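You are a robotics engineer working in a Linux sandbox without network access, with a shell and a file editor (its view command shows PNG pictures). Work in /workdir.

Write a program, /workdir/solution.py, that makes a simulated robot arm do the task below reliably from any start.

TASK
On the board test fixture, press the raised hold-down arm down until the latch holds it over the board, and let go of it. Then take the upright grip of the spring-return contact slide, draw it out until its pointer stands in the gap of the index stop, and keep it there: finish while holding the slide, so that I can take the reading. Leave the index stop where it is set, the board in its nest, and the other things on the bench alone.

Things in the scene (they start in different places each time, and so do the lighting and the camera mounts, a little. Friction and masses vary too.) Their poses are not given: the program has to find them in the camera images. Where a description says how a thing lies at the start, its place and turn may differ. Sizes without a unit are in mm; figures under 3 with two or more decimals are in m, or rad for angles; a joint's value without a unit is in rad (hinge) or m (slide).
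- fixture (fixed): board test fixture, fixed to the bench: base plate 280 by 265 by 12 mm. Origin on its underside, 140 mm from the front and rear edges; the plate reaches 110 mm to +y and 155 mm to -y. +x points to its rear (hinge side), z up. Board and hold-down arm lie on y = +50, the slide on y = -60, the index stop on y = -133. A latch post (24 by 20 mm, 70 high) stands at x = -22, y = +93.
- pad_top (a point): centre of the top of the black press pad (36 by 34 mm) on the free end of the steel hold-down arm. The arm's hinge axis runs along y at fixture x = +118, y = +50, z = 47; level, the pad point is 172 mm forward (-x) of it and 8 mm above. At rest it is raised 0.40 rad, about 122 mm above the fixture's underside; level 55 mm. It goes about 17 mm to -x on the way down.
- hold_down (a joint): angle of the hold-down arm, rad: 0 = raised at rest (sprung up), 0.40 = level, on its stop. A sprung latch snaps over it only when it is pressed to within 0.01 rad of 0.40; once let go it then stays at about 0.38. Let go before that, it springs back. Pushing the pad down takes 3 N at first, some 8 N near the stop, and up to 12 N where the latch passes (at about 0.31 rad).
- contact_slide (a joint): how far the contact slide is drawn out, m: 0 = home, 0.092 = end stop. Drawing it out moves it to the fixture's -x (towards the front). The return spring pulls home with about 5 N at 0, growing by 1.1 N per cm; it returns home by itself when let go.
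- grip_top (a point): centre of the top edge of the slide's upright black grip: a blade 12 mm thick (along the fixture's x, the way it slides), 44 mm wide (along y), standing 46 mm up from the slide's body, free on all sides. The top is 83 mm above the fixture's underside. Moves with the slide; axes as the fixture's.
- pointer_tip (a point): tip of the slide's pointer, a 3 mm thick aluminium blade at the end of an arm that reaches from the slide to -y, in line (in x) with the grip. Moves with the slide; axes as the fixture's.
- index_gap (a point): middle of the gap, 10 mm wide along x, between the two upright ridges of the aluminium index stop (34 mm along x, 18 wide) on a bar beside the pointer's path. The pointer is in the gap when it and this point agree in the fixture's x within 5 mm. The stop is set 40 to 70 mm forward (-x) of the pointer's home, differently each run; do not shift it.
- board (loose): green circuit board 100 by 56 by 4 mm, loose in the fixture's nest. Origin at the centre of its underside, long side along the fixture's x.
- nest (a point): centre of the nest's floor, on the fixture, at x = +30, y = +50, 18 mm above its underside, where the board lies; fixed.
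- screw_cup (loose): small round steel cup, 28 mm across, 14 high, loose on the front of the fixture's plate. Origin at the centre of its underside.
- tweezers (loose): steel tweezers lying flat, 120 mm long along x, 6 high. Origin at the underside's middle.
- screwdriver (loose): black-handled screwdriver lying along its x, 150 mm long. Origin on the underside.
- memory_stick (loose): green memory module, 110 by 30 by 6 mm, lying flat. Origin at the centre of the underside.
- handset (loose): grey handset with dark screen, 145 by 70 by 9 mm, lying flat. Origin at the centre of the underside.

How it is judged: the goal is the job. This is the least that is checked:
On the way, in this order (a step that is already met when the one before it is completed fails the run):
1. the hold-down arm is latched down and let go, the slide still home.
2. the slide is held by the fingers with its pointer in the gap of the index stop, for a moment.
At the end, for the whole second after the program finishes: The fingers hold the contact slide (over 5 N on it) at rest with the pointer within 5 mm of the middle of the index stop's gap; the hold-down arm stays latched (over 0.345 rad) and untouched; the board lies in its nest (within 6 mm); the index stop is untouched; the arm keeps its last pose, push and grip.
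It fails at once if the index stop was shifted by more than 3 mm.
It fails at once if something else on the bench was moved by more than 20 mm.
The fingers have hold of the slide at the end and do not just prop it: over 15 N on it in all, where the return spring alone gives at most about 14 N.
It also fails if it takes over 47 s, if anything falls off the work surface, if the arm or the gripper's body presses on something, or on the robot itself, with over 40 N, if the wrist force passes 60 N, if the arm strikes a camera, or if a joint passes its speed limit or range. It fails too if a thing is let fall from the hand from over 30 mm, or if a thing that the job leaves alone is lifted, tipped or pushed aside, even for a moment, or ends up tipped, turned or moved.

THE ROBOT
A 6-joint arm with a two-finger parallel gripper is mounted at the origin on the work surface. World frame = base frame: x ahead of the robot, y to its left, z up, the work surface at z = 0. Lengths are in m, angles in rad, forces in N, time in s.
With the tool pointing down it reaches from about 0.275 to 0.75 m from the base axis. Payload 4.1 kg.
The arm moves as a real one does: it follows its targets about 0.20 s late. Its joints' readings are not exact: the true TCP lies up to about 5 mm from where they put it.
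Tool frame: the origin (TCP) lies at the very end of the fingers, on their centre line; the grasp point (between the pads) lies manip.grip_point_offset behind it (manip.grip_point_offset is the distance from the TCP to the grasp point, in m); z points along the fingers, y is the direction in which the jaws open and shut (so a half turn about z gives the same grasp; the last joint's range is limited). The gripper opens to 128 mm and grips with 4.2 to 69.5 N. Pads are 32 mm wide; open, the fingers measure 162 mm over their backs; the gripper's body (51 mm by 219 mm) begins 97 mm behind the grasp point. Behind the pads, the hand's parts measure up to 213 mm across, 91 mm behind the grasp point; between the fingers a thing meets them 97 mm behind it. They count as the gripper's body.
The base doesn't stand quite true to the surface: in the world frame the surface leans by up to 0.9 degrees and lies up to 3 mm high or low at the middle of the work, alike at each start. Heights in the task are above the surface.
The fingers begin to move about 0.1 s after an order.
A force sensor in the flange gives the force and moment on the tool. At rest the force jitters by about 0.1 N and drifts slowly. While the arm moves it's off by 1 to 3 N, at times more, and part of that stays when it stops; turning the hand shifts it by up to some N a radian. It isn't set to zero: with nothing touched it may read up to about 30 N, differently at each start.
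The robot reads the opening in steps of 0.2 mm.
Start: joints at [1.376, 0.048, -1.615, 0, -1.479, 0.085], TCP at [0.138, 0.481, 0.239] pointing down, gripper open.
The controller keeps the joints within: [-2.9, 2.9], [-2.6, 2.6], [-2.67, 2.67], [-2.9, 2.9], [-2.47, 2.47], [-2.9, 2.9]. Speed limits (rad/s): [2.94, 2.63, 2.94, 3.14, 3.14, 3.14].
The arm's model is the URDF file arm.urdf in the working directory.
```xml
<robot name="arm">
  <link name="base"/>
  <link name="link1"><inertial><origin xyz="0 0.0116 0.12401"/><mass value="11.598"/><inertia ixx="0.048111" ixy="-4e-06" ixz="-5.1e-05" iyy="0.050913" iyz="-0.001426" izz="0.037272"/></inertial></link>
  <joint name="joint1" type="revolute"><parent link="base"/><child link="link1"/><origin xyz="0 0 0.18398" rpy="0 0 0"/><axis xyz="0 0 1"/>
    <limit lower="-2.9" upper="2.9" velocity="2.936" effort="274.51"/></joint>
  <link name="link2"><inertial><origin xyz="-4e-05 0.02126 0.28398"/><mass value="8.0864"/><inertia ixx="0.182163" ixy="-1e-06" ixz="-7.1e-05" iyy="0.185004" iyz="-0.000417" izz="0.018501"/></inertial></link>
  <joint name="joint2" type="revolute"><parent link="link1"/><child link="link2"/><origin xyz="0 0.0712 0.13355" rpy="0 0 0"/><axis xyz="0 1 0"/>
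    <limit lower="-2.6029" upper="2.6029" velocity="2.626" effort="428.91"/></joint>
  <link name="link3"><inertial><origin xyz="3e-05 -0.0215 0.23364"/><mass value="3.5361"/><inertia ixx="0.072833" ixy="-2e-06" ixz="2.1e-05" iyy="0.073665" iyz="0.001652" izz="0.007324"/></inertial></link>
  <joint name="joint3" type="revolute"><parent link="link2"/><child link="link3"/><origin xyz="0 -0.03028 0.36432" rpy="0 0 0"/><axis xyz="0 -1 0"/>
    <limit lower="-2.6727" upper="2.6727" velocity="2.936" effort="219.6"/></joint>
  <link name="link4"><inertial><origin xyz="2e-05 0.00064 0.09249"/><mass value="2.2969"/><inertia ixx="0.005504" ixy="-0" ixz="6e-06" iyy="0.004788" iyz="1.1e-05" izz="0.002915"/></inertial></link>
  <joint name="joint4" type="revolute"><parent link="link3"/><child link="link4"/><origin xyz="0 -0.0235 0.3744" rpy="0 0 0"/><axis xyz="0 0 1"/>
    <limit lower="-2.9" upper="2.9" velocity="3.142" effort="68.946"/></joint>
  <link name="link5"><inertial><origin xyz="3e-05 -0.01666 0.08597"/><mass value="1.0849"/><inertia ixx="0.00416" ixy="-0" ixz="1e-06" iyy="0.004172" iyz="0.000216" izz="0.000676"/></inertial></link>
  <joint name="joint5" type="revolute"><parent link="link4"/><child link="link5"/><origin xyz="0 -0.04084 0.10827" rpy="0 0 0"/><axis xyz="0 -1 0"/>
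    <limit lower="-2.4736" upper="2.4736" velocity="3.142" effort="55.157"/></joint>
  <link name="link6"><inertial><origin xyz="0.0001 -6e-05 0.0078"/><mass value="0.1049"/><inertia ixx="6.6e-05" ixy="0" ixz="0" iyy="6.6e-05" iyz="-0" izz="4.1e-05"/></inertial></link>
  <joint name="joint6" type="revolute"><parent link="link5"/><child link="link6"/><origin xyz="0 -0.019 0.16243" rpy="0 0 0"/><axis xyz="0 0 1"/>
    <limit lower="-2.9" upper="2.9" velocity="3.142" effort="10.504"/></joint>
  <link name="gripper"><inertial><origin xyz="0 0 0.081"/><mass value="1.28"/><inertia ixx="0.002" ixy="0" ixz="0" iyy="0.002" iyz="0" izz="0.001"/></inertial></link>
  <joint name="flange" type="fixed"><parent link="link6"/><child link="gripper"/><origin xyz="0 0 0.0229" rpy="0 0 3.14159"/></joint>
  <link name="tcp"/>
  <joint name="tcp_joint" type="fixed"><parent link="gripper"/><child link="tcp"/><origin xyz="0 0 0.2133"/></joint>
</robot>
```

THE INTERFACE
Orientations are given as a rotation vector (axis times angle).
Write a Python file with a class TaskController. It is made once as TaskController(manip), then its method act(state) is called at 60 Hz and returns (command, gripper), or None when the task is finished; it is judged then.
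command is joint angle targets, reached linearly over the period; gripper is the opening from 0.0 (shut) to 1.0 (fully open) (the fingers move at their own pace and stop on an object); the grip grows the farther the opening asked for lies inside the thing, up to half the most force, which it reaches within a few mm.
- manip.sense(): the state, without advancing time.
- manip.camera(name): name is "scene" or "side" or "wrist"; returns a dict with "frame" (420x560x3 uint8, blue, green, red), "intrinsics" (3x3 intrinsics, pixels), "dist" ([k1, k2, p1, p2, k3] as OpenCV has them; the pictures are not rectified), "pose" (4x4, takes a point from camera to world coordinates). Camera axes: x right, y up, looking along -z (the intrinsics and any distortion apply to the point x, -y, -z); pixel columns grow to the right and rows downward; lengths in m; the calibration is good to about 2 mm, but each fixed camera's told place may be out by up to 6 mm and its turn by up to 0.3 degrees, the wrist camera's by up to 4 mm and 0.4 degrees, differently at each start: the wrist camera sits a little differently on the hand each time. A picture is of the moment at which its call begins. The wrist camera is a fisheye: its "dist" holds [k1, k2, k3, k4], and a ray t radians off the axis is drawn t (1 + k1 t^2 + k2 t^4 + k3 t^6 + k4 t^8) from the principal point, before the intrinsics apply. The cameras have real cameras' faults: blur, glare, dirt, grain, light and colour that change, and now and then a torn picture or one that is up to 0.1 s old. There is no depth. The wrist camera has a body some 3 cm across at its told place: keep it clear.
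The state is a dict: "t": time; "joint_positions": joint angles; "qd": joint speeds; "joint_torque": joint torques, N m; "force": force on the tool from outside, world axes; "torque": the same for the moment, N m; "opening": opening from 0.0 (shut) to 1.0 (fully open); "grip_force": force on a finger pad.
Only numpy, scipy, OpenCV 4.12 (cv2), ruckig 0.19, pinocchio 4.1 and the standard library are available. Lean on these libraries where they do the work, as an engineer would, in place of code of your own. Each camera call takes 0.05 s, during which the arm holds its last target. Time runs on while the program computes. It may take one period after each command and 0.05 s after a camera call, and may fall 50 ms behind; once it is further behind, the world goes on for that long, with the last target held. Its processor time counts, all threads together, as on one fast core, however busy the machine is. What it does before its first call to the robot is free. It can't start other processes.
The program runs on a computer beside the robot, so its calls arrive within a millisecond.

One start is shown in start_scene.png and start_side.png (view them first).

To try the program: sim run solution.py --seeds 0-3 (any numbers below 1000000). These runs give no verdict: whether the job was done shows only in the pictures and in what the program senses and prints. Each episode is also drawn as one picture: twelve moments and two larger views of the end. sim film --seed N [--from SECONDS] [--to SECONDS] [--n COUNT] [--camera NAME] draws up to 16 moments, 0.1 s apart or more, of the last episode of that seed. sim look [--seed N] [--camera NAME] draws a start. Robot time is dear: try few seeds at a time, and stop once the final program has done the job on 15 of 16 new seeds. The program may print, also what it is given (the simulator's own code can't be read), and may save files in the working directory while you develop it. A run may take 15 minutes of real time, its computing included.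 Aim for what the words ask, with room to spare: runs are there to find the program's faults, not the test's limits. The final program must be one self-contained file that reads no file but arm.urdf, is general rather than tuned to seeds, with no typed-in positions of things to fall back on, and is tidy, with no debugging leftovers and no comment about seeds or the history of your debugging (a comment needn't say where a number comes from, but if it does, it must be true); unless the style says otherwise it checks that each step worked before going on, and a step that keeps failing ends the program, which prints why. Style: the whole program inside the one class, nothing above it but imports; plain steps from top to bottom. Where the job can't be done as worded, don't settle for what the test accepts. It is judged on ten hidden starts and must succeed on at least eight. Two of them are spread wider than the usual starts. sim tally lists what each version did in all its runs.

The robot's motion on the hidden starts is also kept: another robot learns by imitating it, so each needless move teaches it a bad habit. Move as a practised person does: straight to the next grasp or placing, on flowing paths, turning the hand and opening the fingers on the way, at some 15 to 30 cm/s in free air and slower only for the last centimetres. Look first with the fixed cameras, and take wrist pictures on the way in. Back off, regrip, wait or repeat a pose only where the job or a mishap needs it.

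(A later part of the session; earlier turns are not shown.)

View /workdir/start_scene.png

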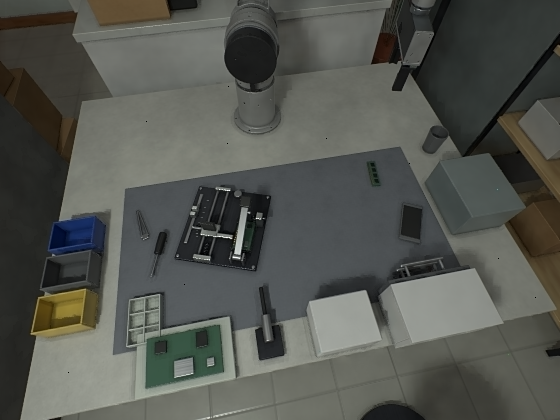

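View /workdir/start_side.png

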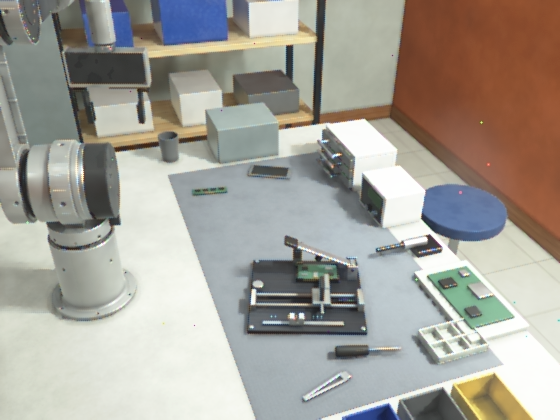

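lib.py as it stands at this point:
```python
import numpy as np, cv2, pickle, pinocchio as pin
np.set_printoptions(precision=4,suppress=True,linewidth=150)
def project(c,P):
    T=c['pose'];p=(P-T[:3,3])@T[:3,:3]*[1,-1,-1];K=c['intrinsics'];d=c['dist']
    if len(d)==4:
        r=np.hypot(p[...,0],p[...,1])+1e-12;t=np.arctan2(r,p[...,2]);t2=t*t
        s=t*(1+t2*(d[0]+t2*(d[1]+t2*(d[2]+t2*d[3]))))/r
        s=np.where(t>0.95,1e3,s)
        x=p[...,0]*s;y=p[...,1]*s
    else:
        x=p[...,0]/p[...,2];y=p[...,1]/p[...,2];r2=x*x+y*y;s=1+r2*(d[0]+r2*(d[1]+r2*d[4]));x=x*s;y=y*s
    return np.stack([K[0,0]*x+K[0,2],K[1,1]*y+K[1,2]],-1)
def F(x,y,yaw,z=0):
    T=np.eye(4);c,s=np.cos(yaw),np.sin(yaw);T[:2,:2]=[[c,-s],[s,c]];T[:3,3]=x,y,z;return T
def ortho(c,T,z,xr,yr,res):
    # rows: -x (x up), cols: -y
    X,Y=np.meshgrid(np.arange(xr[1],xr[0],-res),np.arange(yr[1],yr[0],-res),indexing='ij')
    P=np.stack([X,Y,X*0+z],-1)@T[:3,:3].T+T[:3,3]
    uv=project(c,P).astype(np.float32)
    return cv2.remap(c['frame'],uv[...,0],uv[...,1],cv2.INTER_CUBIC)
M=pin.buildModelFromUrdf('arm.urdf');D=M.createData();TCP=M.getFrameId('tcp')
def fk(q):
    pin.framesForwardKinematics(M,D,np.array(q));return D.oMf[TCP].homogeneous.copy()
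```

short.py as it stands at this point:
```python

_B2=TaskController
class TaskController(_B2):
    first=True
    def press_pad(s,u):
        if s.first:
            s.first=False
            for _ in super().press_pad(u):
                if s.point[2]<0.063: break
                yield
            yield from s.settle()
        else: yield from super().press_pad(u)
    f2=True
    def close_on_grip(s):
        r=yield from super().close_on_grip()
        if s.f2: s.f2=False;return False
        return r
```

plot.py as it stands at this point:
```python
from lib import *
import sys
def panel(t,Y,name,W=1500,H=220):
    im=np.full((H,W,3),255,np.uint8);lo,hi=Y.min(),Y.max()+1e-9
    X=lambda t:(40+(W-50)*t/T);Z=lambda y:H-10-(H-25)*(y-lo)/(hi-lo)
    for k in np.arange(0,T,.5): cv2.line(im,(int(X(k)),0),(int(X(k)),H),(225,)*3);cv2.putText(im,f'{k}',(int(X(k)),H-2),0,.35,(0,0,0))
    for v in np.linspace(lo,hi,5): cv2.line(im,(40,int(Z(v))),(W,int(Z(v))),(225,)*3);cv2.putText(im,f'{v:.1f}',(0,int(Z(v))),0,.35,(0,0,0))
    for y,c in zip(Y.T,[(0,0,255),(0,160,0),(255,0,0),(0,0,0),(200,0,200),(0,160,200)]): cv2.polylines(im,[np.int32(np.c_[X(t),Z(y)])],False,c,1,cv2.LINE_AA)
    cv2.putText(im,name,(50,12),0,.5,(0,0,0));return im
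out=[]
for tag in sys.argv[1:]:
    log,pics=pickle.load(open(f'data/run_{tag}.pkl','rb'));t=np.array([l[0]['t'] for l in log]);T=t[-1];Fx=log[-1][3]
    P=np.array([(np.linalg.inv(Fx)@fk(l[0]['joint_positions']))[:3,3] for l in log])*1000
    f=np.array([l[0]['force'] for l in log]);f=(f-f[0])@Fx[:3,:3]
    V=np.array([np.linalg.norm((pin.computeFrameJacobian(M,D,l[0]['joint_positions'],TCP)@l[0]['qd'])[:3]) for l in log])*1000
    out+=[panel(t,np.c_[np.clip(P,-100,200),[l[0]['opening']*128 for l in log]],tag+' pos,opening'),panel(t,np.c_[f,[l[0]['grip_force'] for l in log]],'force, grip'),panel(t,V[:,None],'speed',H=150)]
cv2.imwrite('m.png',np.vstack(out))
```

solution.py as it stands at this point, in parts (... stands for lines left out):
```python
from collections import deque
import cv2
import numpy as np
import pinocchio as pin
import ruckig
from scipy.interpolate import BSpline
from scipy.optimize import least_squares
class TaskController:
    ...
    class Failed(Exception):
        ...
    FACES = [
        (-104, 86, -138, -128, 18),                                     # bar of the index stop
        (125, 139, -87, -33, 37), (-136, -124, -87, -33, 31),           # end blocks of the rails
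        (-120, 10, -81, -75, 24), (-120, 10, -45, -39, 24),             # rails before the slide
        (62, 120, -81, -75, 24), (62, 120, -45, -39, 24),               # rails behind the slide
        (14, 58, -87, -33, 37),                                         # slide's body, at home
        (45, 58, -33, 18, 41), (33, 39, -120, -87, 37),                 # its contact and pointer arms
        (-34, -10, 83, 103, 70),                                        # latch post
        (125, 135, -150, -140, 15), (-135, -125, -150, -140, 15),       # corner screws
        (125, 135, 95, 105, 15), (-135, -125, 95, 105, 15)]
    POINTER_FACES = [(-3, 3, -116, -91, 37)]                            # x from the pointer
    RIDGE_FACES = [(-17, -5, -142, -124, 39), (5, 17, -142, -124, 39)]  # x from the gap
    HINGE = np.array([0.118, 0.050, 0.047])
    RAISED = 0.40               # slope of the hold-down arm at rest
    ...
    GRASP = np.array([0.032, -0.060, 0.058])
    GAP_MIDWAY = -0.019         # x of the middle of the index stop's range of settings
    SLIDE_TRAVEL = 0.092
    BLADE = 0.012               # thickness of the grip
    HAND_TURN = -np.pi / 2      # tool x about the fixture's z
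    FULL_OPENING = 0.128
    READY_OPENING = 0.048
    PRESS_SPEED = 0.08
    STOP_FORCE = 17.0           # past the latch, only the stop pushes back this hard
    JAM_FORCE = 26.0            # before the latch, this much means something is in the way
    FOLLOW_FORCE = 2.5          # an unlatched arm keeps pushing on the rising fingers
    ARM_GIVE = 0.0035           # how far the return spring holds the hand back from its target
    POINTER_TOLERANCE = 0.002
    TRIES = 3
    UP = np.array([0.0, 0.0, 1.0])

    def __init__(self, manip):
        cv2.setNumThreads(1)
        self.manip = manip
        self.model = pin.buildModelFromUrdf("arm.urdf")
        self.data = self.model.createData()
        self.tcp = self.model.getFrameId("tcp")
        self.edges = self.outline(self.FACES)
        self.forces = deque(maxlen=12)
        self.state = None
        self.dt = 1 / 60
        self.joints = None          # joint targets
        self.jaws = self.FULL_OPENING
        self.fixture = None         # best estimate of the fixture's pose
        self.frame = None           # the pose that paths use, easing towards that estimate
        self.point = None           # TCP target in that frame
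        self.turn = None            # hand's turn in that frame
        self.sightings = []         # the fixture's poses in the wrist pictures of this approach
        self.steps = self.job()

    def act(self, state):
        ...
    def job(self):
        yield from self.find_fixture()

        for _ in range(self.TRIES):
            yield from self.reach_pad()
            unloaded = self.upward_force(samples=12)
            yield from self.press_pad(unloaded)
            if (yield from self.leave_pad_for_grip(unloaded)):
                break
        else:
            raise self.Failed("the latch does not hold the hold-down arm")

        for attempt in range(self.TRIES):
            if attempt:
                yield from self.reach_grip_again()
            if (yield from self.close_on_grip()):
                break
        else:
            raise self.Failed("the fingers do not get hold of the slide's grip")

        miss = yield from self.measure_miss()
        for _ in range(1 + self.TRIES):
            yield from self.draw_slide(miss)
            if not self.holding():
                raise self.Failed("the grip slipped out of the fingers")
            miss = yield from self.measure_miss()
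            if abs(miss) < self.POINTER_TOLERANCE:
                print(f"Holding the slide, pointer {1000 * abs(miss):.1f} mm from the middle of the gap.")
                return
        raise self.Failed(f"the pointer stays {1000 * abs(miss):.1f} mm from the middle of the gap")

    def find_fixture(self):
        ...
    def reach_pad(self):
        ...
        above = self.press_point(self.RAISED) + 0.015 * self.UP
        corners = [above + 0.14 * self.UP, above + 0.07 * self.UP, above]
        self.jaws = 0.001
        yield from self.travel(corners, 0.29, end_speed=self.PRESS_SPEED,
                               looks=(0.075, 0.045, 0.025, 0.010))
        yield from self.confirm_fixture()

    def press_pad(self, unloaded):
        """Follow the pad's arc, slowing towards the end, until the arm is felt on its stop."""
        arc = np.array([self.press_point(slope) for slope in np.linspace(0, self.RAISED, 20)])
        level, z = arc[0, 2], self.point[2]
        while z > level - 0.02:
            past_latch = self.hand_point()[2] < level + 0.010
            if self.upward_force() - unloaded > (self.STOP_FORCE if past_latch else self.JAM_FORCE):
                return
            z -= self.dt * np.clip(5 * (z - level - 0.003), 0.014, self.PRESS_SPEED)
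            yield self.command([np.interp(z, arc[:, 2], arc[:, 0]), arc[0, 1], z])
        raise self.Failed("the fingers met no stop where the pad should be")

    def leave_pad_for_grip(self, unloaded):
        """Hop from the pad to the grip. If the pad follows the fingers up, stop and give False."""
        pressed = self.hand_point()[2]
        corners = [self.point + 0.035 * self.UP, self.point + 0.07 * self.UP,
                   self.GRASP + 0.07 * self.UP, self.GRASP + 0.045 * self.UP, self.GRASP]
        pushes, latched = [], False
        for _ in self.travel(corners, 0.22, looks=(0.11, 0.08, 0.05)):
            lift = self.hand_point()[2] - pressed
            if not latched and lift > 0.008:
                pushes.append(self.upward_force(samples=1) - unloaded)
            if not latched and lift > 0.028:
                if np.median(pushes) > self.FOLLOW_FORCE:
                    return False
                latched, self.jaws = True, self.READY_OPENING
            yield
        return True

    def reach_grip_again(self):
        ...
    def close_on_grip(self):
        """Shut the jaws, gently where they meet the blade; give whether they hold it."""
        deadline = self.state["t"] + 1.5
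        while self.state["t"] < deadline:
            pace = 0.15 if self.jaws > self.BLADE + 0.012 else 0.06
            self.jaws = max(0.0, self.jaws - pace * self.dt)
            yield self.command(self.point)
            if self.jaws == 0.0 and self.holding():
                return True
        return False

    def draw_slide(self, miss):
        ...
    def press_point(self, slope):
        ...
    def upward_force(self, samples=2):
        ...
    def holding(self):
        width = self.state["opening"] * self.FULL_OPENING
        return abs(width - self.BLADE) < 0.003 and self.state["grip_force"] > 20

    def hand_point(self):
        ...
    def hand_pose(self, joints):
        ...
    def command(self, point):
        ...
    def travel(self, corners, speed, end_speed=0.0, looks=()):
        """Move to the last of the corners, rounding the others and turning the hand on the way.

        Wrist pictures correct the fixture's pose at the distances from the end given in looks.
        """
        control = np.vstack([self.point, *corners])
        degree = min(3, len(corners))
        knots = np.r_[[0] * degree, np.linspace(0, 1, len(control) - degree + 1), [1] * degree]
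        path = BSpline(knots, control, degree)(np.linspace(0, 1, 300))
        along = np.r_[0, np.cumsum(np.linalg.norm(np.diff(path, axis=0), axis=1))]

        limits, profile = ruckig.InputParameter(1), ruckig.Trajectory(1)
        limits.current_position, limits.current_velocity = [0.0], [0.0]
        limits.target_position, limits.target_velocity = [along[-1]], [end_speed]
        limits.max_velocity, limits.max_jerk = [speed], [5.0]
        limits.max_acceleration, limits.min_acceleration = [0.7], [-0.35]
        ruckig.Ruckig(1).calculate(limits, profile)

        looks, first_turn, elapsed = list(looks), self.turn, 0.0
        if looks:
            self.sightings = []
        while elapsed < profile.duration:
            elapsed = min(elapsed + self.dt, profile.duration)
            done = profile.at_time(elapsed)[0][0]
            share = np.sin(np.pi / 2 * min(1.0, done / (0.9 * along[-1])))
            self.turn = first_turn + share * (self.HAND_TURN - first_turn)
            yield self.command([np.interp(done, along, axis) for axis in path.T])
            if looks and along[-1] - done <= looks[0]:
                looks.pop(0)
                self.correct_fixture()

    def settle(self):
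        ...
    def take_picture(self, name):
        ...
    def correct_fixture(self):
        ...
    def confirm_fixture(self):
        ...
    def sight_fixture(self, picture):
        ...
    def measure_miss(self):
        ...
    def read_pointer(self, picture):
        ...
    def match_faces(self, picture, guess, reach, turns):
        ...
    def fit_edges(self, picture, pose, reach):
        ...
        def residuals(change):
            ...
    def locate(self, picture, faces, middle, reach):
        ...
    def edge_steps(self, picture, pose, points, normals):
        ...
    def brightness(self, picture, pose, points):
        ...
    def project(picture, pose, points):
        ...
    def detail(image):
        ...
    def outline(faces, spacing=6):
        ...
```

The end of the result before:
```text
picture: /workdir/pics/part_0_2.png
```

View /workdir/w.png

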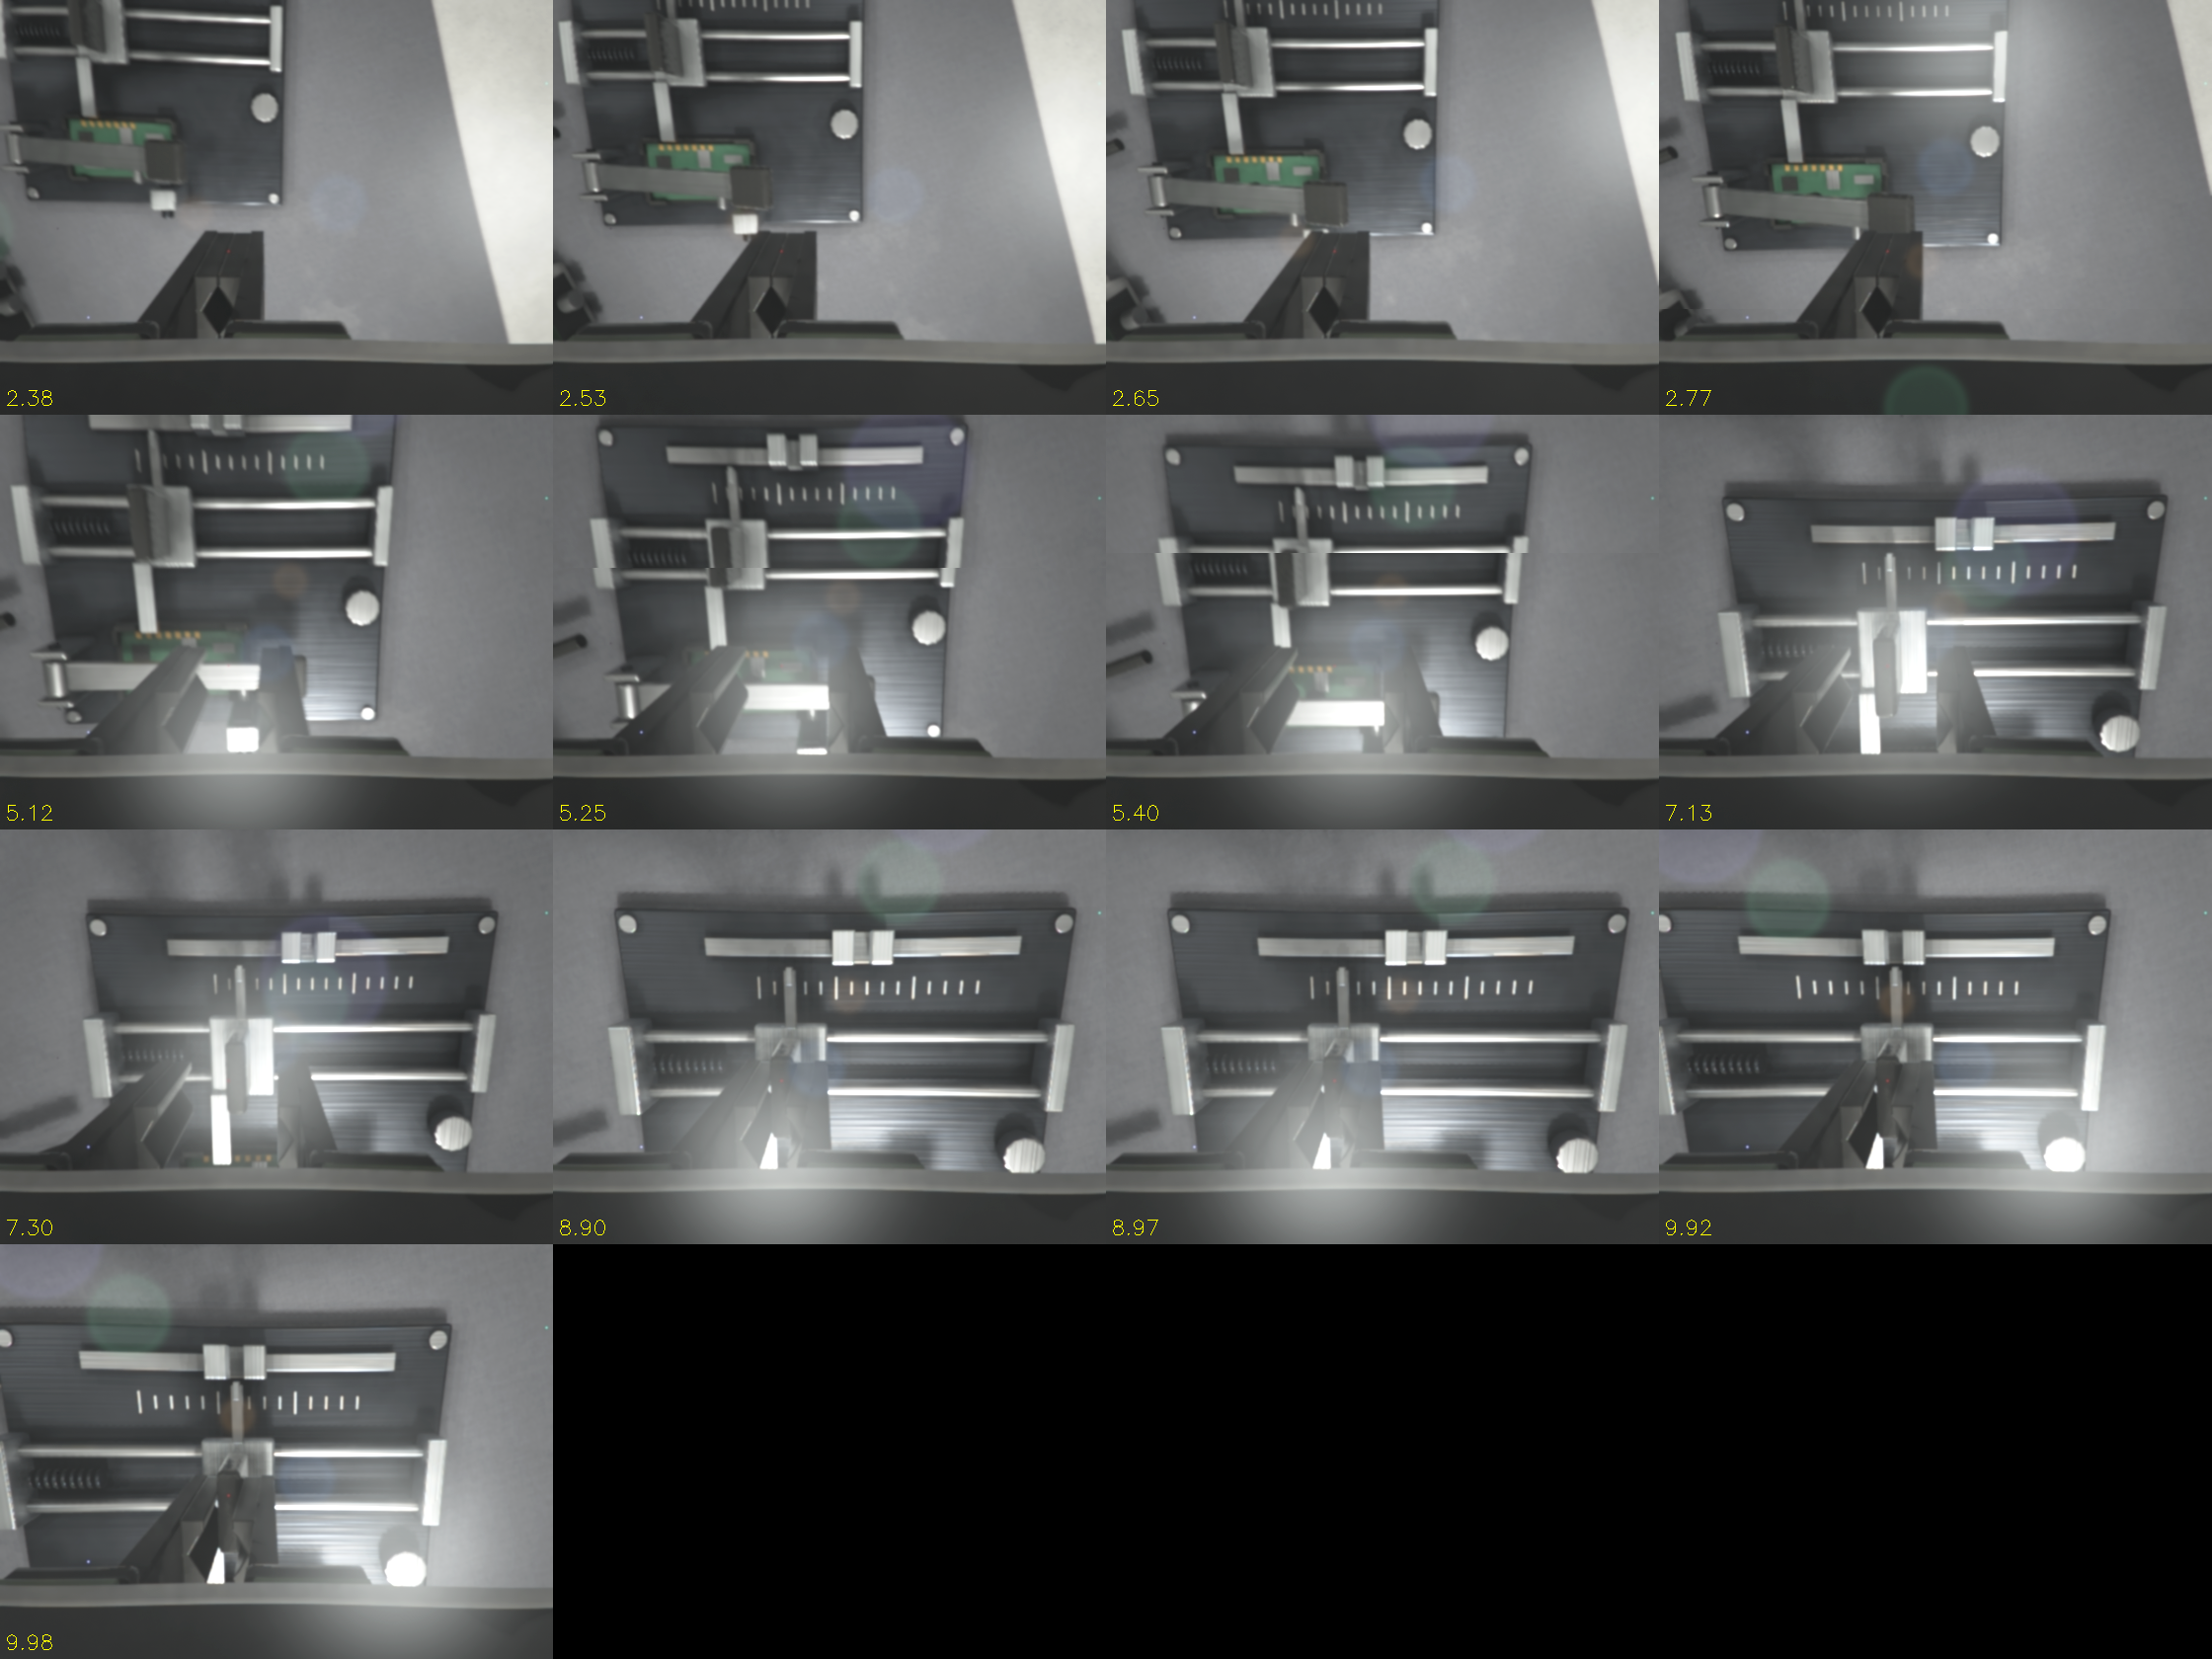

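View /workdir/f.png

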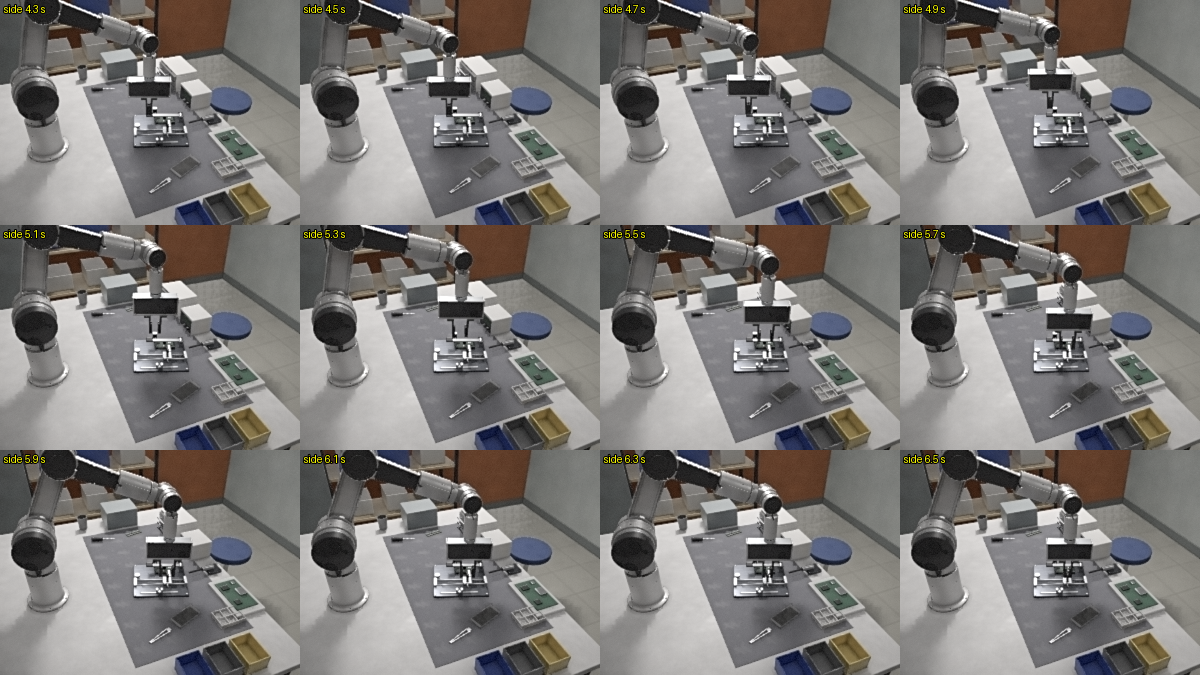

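```bash
cd /workdir; cat > edit.py <<'E'
s=open('solution.py').read()
def rep(x,y):
    global s
    assert s.count(x)==1,x
    s=s.replace(x,y)
rep('''            yield from self.press_pad(unloaded)
            if (yield from''','''            on_stop = yield from self.press_pad(unloaded)
            if on_stop and (yield from''')
rep('''slowing towards the end, until the arm is felt on its stop."""''','''slowing towards the end; give whether the stop was felt."""''')
rep('''self.JAM_FORCE):
                return
''','''self.JAM_FORCE):
                return past_latch
''')
rep("level + 0.010","level + 0.011")
rep("0.003), 0.014,","0.003), 0.012,")
rep('''        raise self.Failed("the fingers met no stop where the pad should be")''','''        return False''')
rep('"the latch does not hold the hold-down arm"','"the hold-down arm does not reach its stop and stay latched"')
rep('''        if looks:
            self.sightings = []
''','')
rep("self.sightings = []         # the fixture's poses in the wrist pictures of this approach","self.sightings = deque(maxlen=5)    # the fixture's pose in the latest wrist pictures")
rep("(0.11, 0.08, 0.05)","(0.11, 0.08, 0.05, 0.025)")
open('solution.py','w').write(s)
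E
python3 edit.py; sed -i 's/0.063/0.080/; s/            yield from s.settle()/            yield from s.settle();return True/; s/else: yield from super().press_pad(u)/else: return (yield from super().press_pad(u))/; s/f2=True/f2=False/' short.py
cat solution.py hook.py > dev.py; cat dev.py short.py > dev_fault.py; sim run dev_fault.py --seeds 3 | tee out.txt; python3 plot.py $(awk '/tag/{print $2}' out.txt);  sim run dev.py --seeds 4-7 | tee out2.txt
```

View /workdir/m.png

```text
seed 3: ran (12.47 s)
  peaks (forces smoothed over 0.04 s; joint_speed as a share of its limit): {'wrist_N': 31.86, 'joint_speed': 0.43}
  printed:
    2.45 sight [564.6, -92.7, 3.7, 0.1, -0.2, 3.7] at [-54.  71. 210.]
    2.60 sight [564.3, -93.0, 3.8, -0.2, -0.2, 3.9] at [-44.  55. 186.]
    2.72 sight [564.0, -93.1, 3.3, -0.1, -0.3, 4.0] at [-41.  51. 167.]
    2.83 sight [563.7, -92.9, 2.9, 0.1, -0.4, 3.9] at [-41.  50. 152.]
    5.23 sight [563.5, -92.6, 4.8, 0.1, -0.4, 4.1] at [-41.  48. 214.]
    5.37 sight [563.9, -92.3, 3.9, 0.1, -0.2, 4.1] at [-41.  50. 187.]
    5.48 sight [563.0, -92.6, 2.7, -0.0, -0.3, 4.1] at [-41.  50. 167.]
    5.60 sight [563.2, -92.7, 2.7, -0.0, -0.3, 3.9] at [-41.  50. 153.]
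    8.48 sight [563.2, -93.4, 4.4, 0.1, -0.6, 4.3] at [ -5. -15. 124.]
    8.63 sight [562.9, -93.6, 3.3, -0.1, -0.6, 4.4] at [ 16. -40. 121.]
    8.77 sight [562.8, -93.5, 2.8, -0.1, -0.6, 4.5] at [ 30. -57. 107.]
    8.93 sight [562.3, -93.7, 2.3, -0.1, -0.7, 4.6] at [ 32. -60.  81.]
       pointer -55.5
       pointer -55.5
       pointer -0.2
       pointer -0.0
    Holding the slide, pointer 0.1 mm from the middle of the gap.
    tag 92783
seed 3 drawn, picture: /workdir/pics/film_12_3.png
1 run
seed 4: ran (9.37 s)
  peaks (forces smoothed over 0.04 s; joint_speed as a share of its limit): {'wrist_N': 28.54, 'joint_speed': 0.51}
  printed:
    2.42 sight [594.4, -60.4, -0.6, 0.1, -0.1, -20.2] at [-62.  63. 210.]
    2.57 sight [594.8, -60.4, -0.6, 0.0, -0.3, -20.1] at [-46.  53. 185.]
    2.68 sight [595.0, -60.2, -0.8, 0.1, -0.2, -19.8] at [-42.  50. 167.]
    2.80 sight [594.7, -60.1, -0.7, 0.2, -0.0, -20.0] at [-41.  50. 152.]
    5.40 sight [594.2, -61.6, -0.5, -0.1, -0.0, -20.1] at [ -5. -15. 125.]
    5.55 sight [593.5, -61.4, -1.2, -0.1, -0.5, -19.9] at [ 16. -40. 122.]
    5.68 sight [593.2, -61.6, -1.4, -0.1, -0.6, -19.8] at [ 30. -57. 107.]
    5.85 sight [593.1, -61.7, -1.8, 0.1, -0.5, -19.9] at [ 32. -60.  81.]
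       pointer -53.5
       pointer -53.5
       pointer 0.1
       pointer 0.1
    Holding the slide, pointer 0.1 mm from the middle of the gap.
    tag 90547
seed 5: ran (8.93 s)
  peaks (forces smoothed over 0.04 s; joint_speed as a share of its limit): {'wrist_N': 30.8, 'joint_speed': 0.59}
  printed:
    2.07 sight [517.3, 18.1, -0.8, 0.1, 0.0, -11.3] at [-56.  63. 210.]
    2.20 sight [516.4, 18.3, 0.2, -0.0, 0.1, -11.1] at [-45.  53. 187.]
    2.32 sight [516.6, 18.2, -0.6, -0.2, -0.2, -11.2] at [-42.  51. 168.]
    2.43 sight [516.9, 17.7, -2.8, -0.0, -0.3, -11.1] at [-41.  50. 153.]
    5.03 sight [516.0, 18.5, 0.2, -0.3, -0.3, -10.8] at [ -5. -15. 125.]
    5.18 sight [515.8, 19.1, 0.0, -0.0, -0.4, -10.6] at [ 16. -41. 122.]
    5.32 sight [515.8, 19.0, -0.0, -0.1, -0.5, -10.7] at [ 30. -57. 107.]
    5.48 sight [518.0, 16.8, -5.3, 0.3, -0.6, -10.2] at [ 32. -60.  81.]
       pointer -44.2
       pointer -44.2
       pointer -0.7
       pointer -0.5
    Holding the slide, pointer 0.6 mm from the middle of the gap.
    tag 09364
seed 6: ran (9.7 s)
  peaks (forces smoothed over 0.04 s; joint_speed as a share of its limit): {'wrist_N': 31.12, 'joint_speed': 0.52}
  printed:
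    2.23 sight [556.4, -13.9, 5.5, 0.1, -0.4, -5.8] at [-58.  66. 211.]
    2.38 sight [556.4, -14.0, 5.5, 0.1, -0.2, -6.0] at [-45.  53. 185.]
    2.50 sight [556.1, -13.9, 5.1, 0.2, -0.3, -6.0] at [-41.  51. 167.]
    2.62 sight [555.8, -13.8, 5.1, 0.1, -0.3, -6.1] at [-41.  50. 152.]
    5.65 sight [556.3, -15.1, 5.7, 0.2, 0.2, -6.2] at [ -6. -15. 123.]
    5.80 sight [555.6, -15.1, 4.6, -0.0, -0.4, -6.0] at [ 15. -40. 121.]
    5.93 sight [555.3, -15.0, 4.0, -0.1, -0.6, -6.0] at [ 29. -57. 107.]
    6.10 sight [555.1, -15.1, 4.3, 0.1, -0.4, -6.1] at [ 32. -60.  81.]
       pointer -64.6
       pointer -64.6
       pointer 0.3
       pointer 0.3
    Holding the slide, pointer 0.3 mm from the middle of the gap.
    tag 70376
seed 7: ran (9.08 s)
  peaks (forces smoothed over 0.04 s; joint_speed as a share of its limit): {'wrist_N': 30.74, 'joint_speed': 0.64}
  printed:
    1.93 sight [503.6, 51.9, 3.2, -0.0, 0.0, -13.0] at [-58.  63. 212.]
    2.08 sight [503.9, 51.4, 2.5, -0.1, -0.1, -13.1] at [-44.  53. 186.]
    2.20 sight [504.0, 51.3, 2.5, -0.1, -0.0, -13.0] at [-41.  50. 167.]
    2.32 sight [503.8, 50.9, 1.6, 0.1, -0.0, -13.0] at [-41.  50. 153.]
    5.15 sight [504.0, 50.6, 2.8, 0.2, -0.6, -12.9] at [ -5. -15. 124.]
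    5.30 sight [503.5, 50.2, 1.9, -0.1, -0.4, -12.9] at [ 16. -40. 121.]
    5.43 sight [503.3, 50.2, 1.8, -0.0, -0.5, -12.9] at [ 30. -57. 107.]
    5.60 sight [503.0, 49.9, 2.1, 0.1, -0.6, -12.9] at [ 32. -60.  81.]
       pointer -48.1
       pointer -48.5
       pointer -0.2
       pointer -0.2
    Holding the slide, pointer 0.2 mm from the middle of the gap.
    tag 98033
seed 4 drawn, picture: /workdir/pics/film_16_4.png
seed 5 drawn, picture: /workdir/pics/film_16_5.png
seed 6 drawn, picture: /workdir/pics/film_16_6.png
seed 7 drawn, picture: /workdir/pics/film_16_7.png
4 run
```

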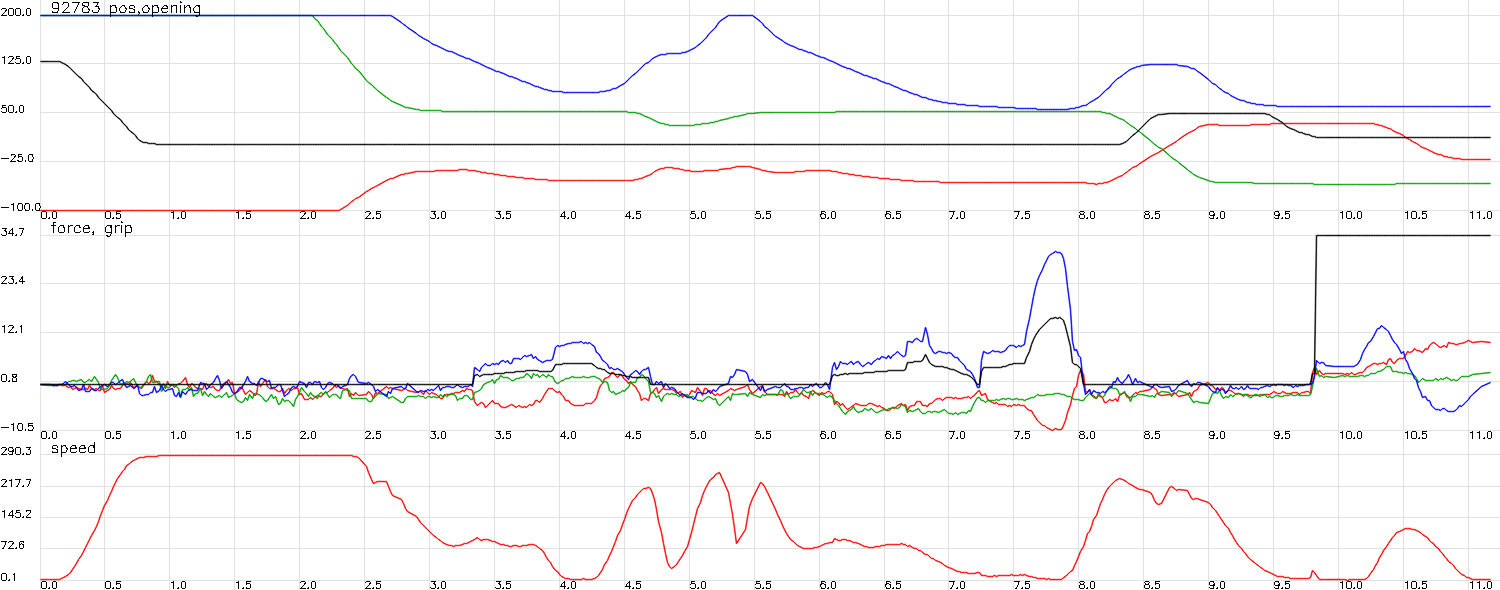

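```bash
cd /workdir; cat > edit.py <<'E'
s=open('solution.py').read()
def rep(x,y):
    global s
    assert s.count(x)==1,x
    s=s.replace(x,y)
rep("self.leave_pad_for_grip(unloaded)","self.leave_pad_for_grip()")
rep("leave_pad_for_grip(self, unloaded)","leave_pad_for_grip(self)")
rep("self.upward_force(samples=1) - unloaded",'self.state["grip_force"]')
rep("FOLLOW_FORCE = 2.5          # an unlatched arm keeps pushing on the rising fingers","FOLLOW_FORCE = 0.5          # on a finger pad: an unlatched arm keeps pushing as the hand rises")
rep('''            unloaded = self.upward_force(samples=12)
            on_stop = yield from self.press_pad(unloaded)''','''            on_stop = yield from self.press_pad()''')
rep("press_pad(self, unloaded)","press_pad(self)")
rep("        level, z = arc[0, 2], self.point[2]\n","        level, z = arc[0, 2], self.point[2]\n        unloaded = self.upward_force(samples=12)\n")
open('solution.py','w').write(s)
E
python3 edit.py
cat > ana.py <<'E'
from lib import *
import sys
from solution import TaskController as TC
class Mn:
    def camera(s,n): return s.c
m=Mn();c=TC(m);ims=[]
def sc(p,faces,mid,reach):
    pts,nor=c.outline(faces,2);pl=mid+np.arange(-reach,reach,.0002)
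    st=c.edge_steps(p,c.fixture,pts[:,None]+np.outer(pl,[1,0,0]),nor);s=np.tanh(st[nor[:,0]!=0]/.5).mean(0)
    b=pl[s.argmax()];return '%6.1f %.2f/%.2f'%(b*1000,s.max(),s[abs(pl-b)>.003].max())
for tag in sys.argv[1:]:
    log,pics=pickle.load(open(f'data/run_{tag}.pkl','rb'));Fx=log[-1][3];c.fixture=pin.SE3(Fx)
    P=np.array([(np.linalg.inv(l[3] if l[3] is not None else Fx)@fk(l[0]['joint_positions']))[:3,3] for l in log]);f=np.array([l[0]['force'] for l in log]);g=np.array([l[0]['grip_force'] for l in log]);o=np.array([l[0]['opening'] for l in log])
    k=np.argmax(np.where(o<.03,f[:,2],-99));k2=k+np.argmax(P[k:,2]>P[k,2]+.008);k3=k+np.argmax(g[k:]>25)
    m.c=pics[0][2];s0=c.match_faces(c.take_picture(''),pin.SE3(np.eye(3),np.array([.52,0,0])),(.25,.4),np.radians(np.arange(-90,91,3)))
    m.c=pics[-1][2];p=c.take_picture('')
    print(tag,'coarse %.2f'%s0[0],((s0[1].translation-Fx[:3,3])*1000).round(),'stop z %.1f'%(P[k,2]*1000),'hop touch %.1f'%g[k2:k3-14].max(),'hand %.1f'%(P[-1,0]*1000),'ptr',sc(p,c.POINTER_FACES,P[-1,0],.01),'gap',sc(p,c.RIDGE_FACES,-.019,.032),'grip %.0f qd %.3f'%(g[-1],abs(log[-1][0]['qd']).max()))
    hop=[q for q in pics if q[0]>log[k][0]['t']][0]
    nz=lambda I:np.uint8(np.clip(I*(230/np.percentile(I,99)),0,255))
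    ims.append(np.hstack([nz(hop[2]['frame'][130:350,20:340]),cv2.resize(nz(m.c['frame'][90:200,160:310]),None,fx=2,fy=2,interpolation=cv2.INTER_CUBIC)]))
while len(ims)%3: ims.append(ims[0]*0)
cv2.imwrite('w.png',np.vstack([np.hstack(ims[i:i+3]) for i in range(0,len(ims),3)]))
E
python3 ana.py 27139 20197 92783 90547 09364 70376 98033
cat > reach.py <<'E'
from lib import *
from solution import TaskController as TC
for x,y in [(.42,-.2),(.42,.2),(.55,0),(.68,-.2),(.68,.2)]:
  row=[]
  for yaw in (-60,-50,-40,0,40,60):
    c=TC(None);c.joints=np.array([1.376,.048,-1.615,0,-1.479,.085]);c.fixture=c.frame=pin.SE3(F(x,y,np.radians(yaw)));c.correct_fixture=lambda:0;c.sightings=[1,1]
    h=c.frame.actInv(c.hand_pose(c.joints));c.point=h.translation.copy();c.turn=np.arctan2(h.rotation[1,0],h.rotation[0,0]);Q=[]
    try:
        for g in (c.reach_pad(),c.travel([c.GRASP],.2),c.travel([c.GRASP-[.075,0,0]],.1)):
            for _ in g: Q.append(c.joints)
        row.append('%.2f/%.2f'%(np.abs(Q)[:,5].max(),(np.abs(np.diff(Q,axis=0))*60/M.velocityLimit).max()))
    except TC.Failed: row.append('FAIL %.2f'%c.joints[5])
  print(x,y,row)
E
python3 reach.py
```

View /workdir/w.png

```bash
cd /workdir; for s in $(seq 100 139); do sim look --seed $s; done | awk '{print $2}' > looks.txt; python3 -c "
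from lib import *
from solution import TaskController as TC
class Mn:
    def camera(s,n): return s.c
m=Mn();c=TC(m);b=pickle.load(open('data/s0.pkl','rb'))['scene'][0];R=[]
for f in open('looks.txt').read().split():
    m.c=dict(b,frame=cv2.imread(f));s,p=c.match_faces(c.take_picture(''),pin.SE3(np.eye(3),np.array([.52,0,0])),(.25,.4),np.radians(np.arange(-90,91,3)))
    R.append([s,*p.translation[:2],np.degrees(pin.rpy.matrixToRpy(p.rotation)[2]),m.c['frame'].mean()])
R=np.array(R);print(len(R),R.min(0),R.max(0),np.sort(R[:,0])[:8],sep='\n')"
```

```text
27139 coarse 0.60 [-14.  -1.  -4.] stop z 53.8 hop touch 0.0 hand -5.8 ptr   -6.2 0.88/0.20 gap   -5.8 0.52/0.29 grip 35 qd 0.001
20197 coarse 0.56 [-10.  -5.  -4.] stop z 55.2 hop touch 0.0 hand -24.0 ptr  -21.0 0.98/0.16 gap  -21.0 0.94/0.51 grip 35 qd 0.001
92783 coarse 0.49 [-7.  2. -3.] stop z 54.6 hop touch 0.0 hand -22.2 ptr  -21.8 0.97/0.26 gap  -21.8 0.79/0.46 grip 35 qd 0.001
90547 coarse 0.46 [-17.   1.   1.] stop z 58.9 hop touch 0.0 hand -19.9 ptr  -19.7 0.82/0.19 gap  -19.6 0.47/0.26 grip 35 qd 0.001
09364 coarse 0.56 [-8.  1.  0.] stop z 58.3 hop touch 0.0 hand -10.4 ptr  -10.8 0.82/0.23 gap  -11.2 0.80/0.48 grip 35 qd 0.001
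70376 coarse 0.51 [-8. -1. -5.] stop z 52.6 hop touch 0.0 hand -30.5 ptr  -31.3 0.70/0.19 gap  -31.0 0.46/0.23 grip 35 qd 0.002
98033 coarse 0.47 [-16.   2.  -2.] stop z 55.2 hop touch 0.0 hand -15.2 ptr  -13.6 0.69/0.33 gap  -13.8 0.68/0.41 grip 35 qd 0.002
0.42 -0.2 ['2.54/0.69', '2.38/0.66', '2.22/0.63', '1.57/0.49', '0.96/0.35', '0.69/0.36']
0.42 0.2 ['FAIL 0.61', 'FAIL 0.65', 'FAIL 0.68', '2.26/0.91', '1.53/0.63', '1.17/0.48']
0.55 0 ['2.86/0.75', '2.69/0.72', '2.53/0.69', '1.84/0.55', '1.13/0.37', '0.79/0.27']
0.68 -0.2 ['2.55/0.52', '2.39/0.50', '2.21/0.47', '1.51/0.36', '0.80/0.25', '0.49/0.26']
0.68 0.2 ['FAIL 2.88', 'FAIL 2.88', '2.73/0.69', '2.04/0.55', '1.32/0.37', '0.96/0.27']
```

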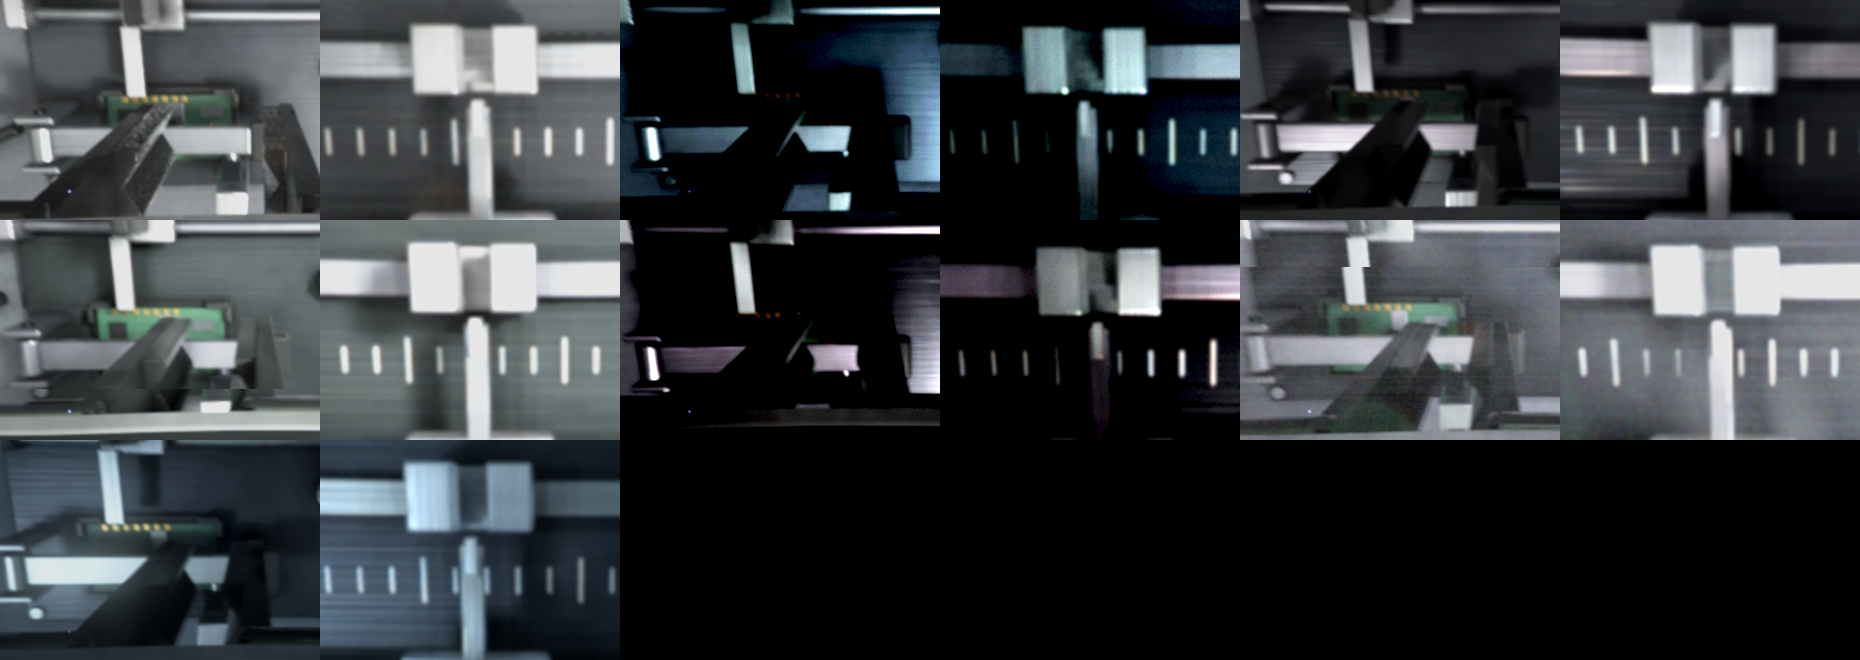

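```text
40
[  0.2457   0.436   -0.176  -27.      62.0663]
[  0.6007   0.592    0.168   27.     198.6586]
[0.2457 0.309  0.4148 0.4226 0.4305 0.4359 0.4364 0.4507]
```

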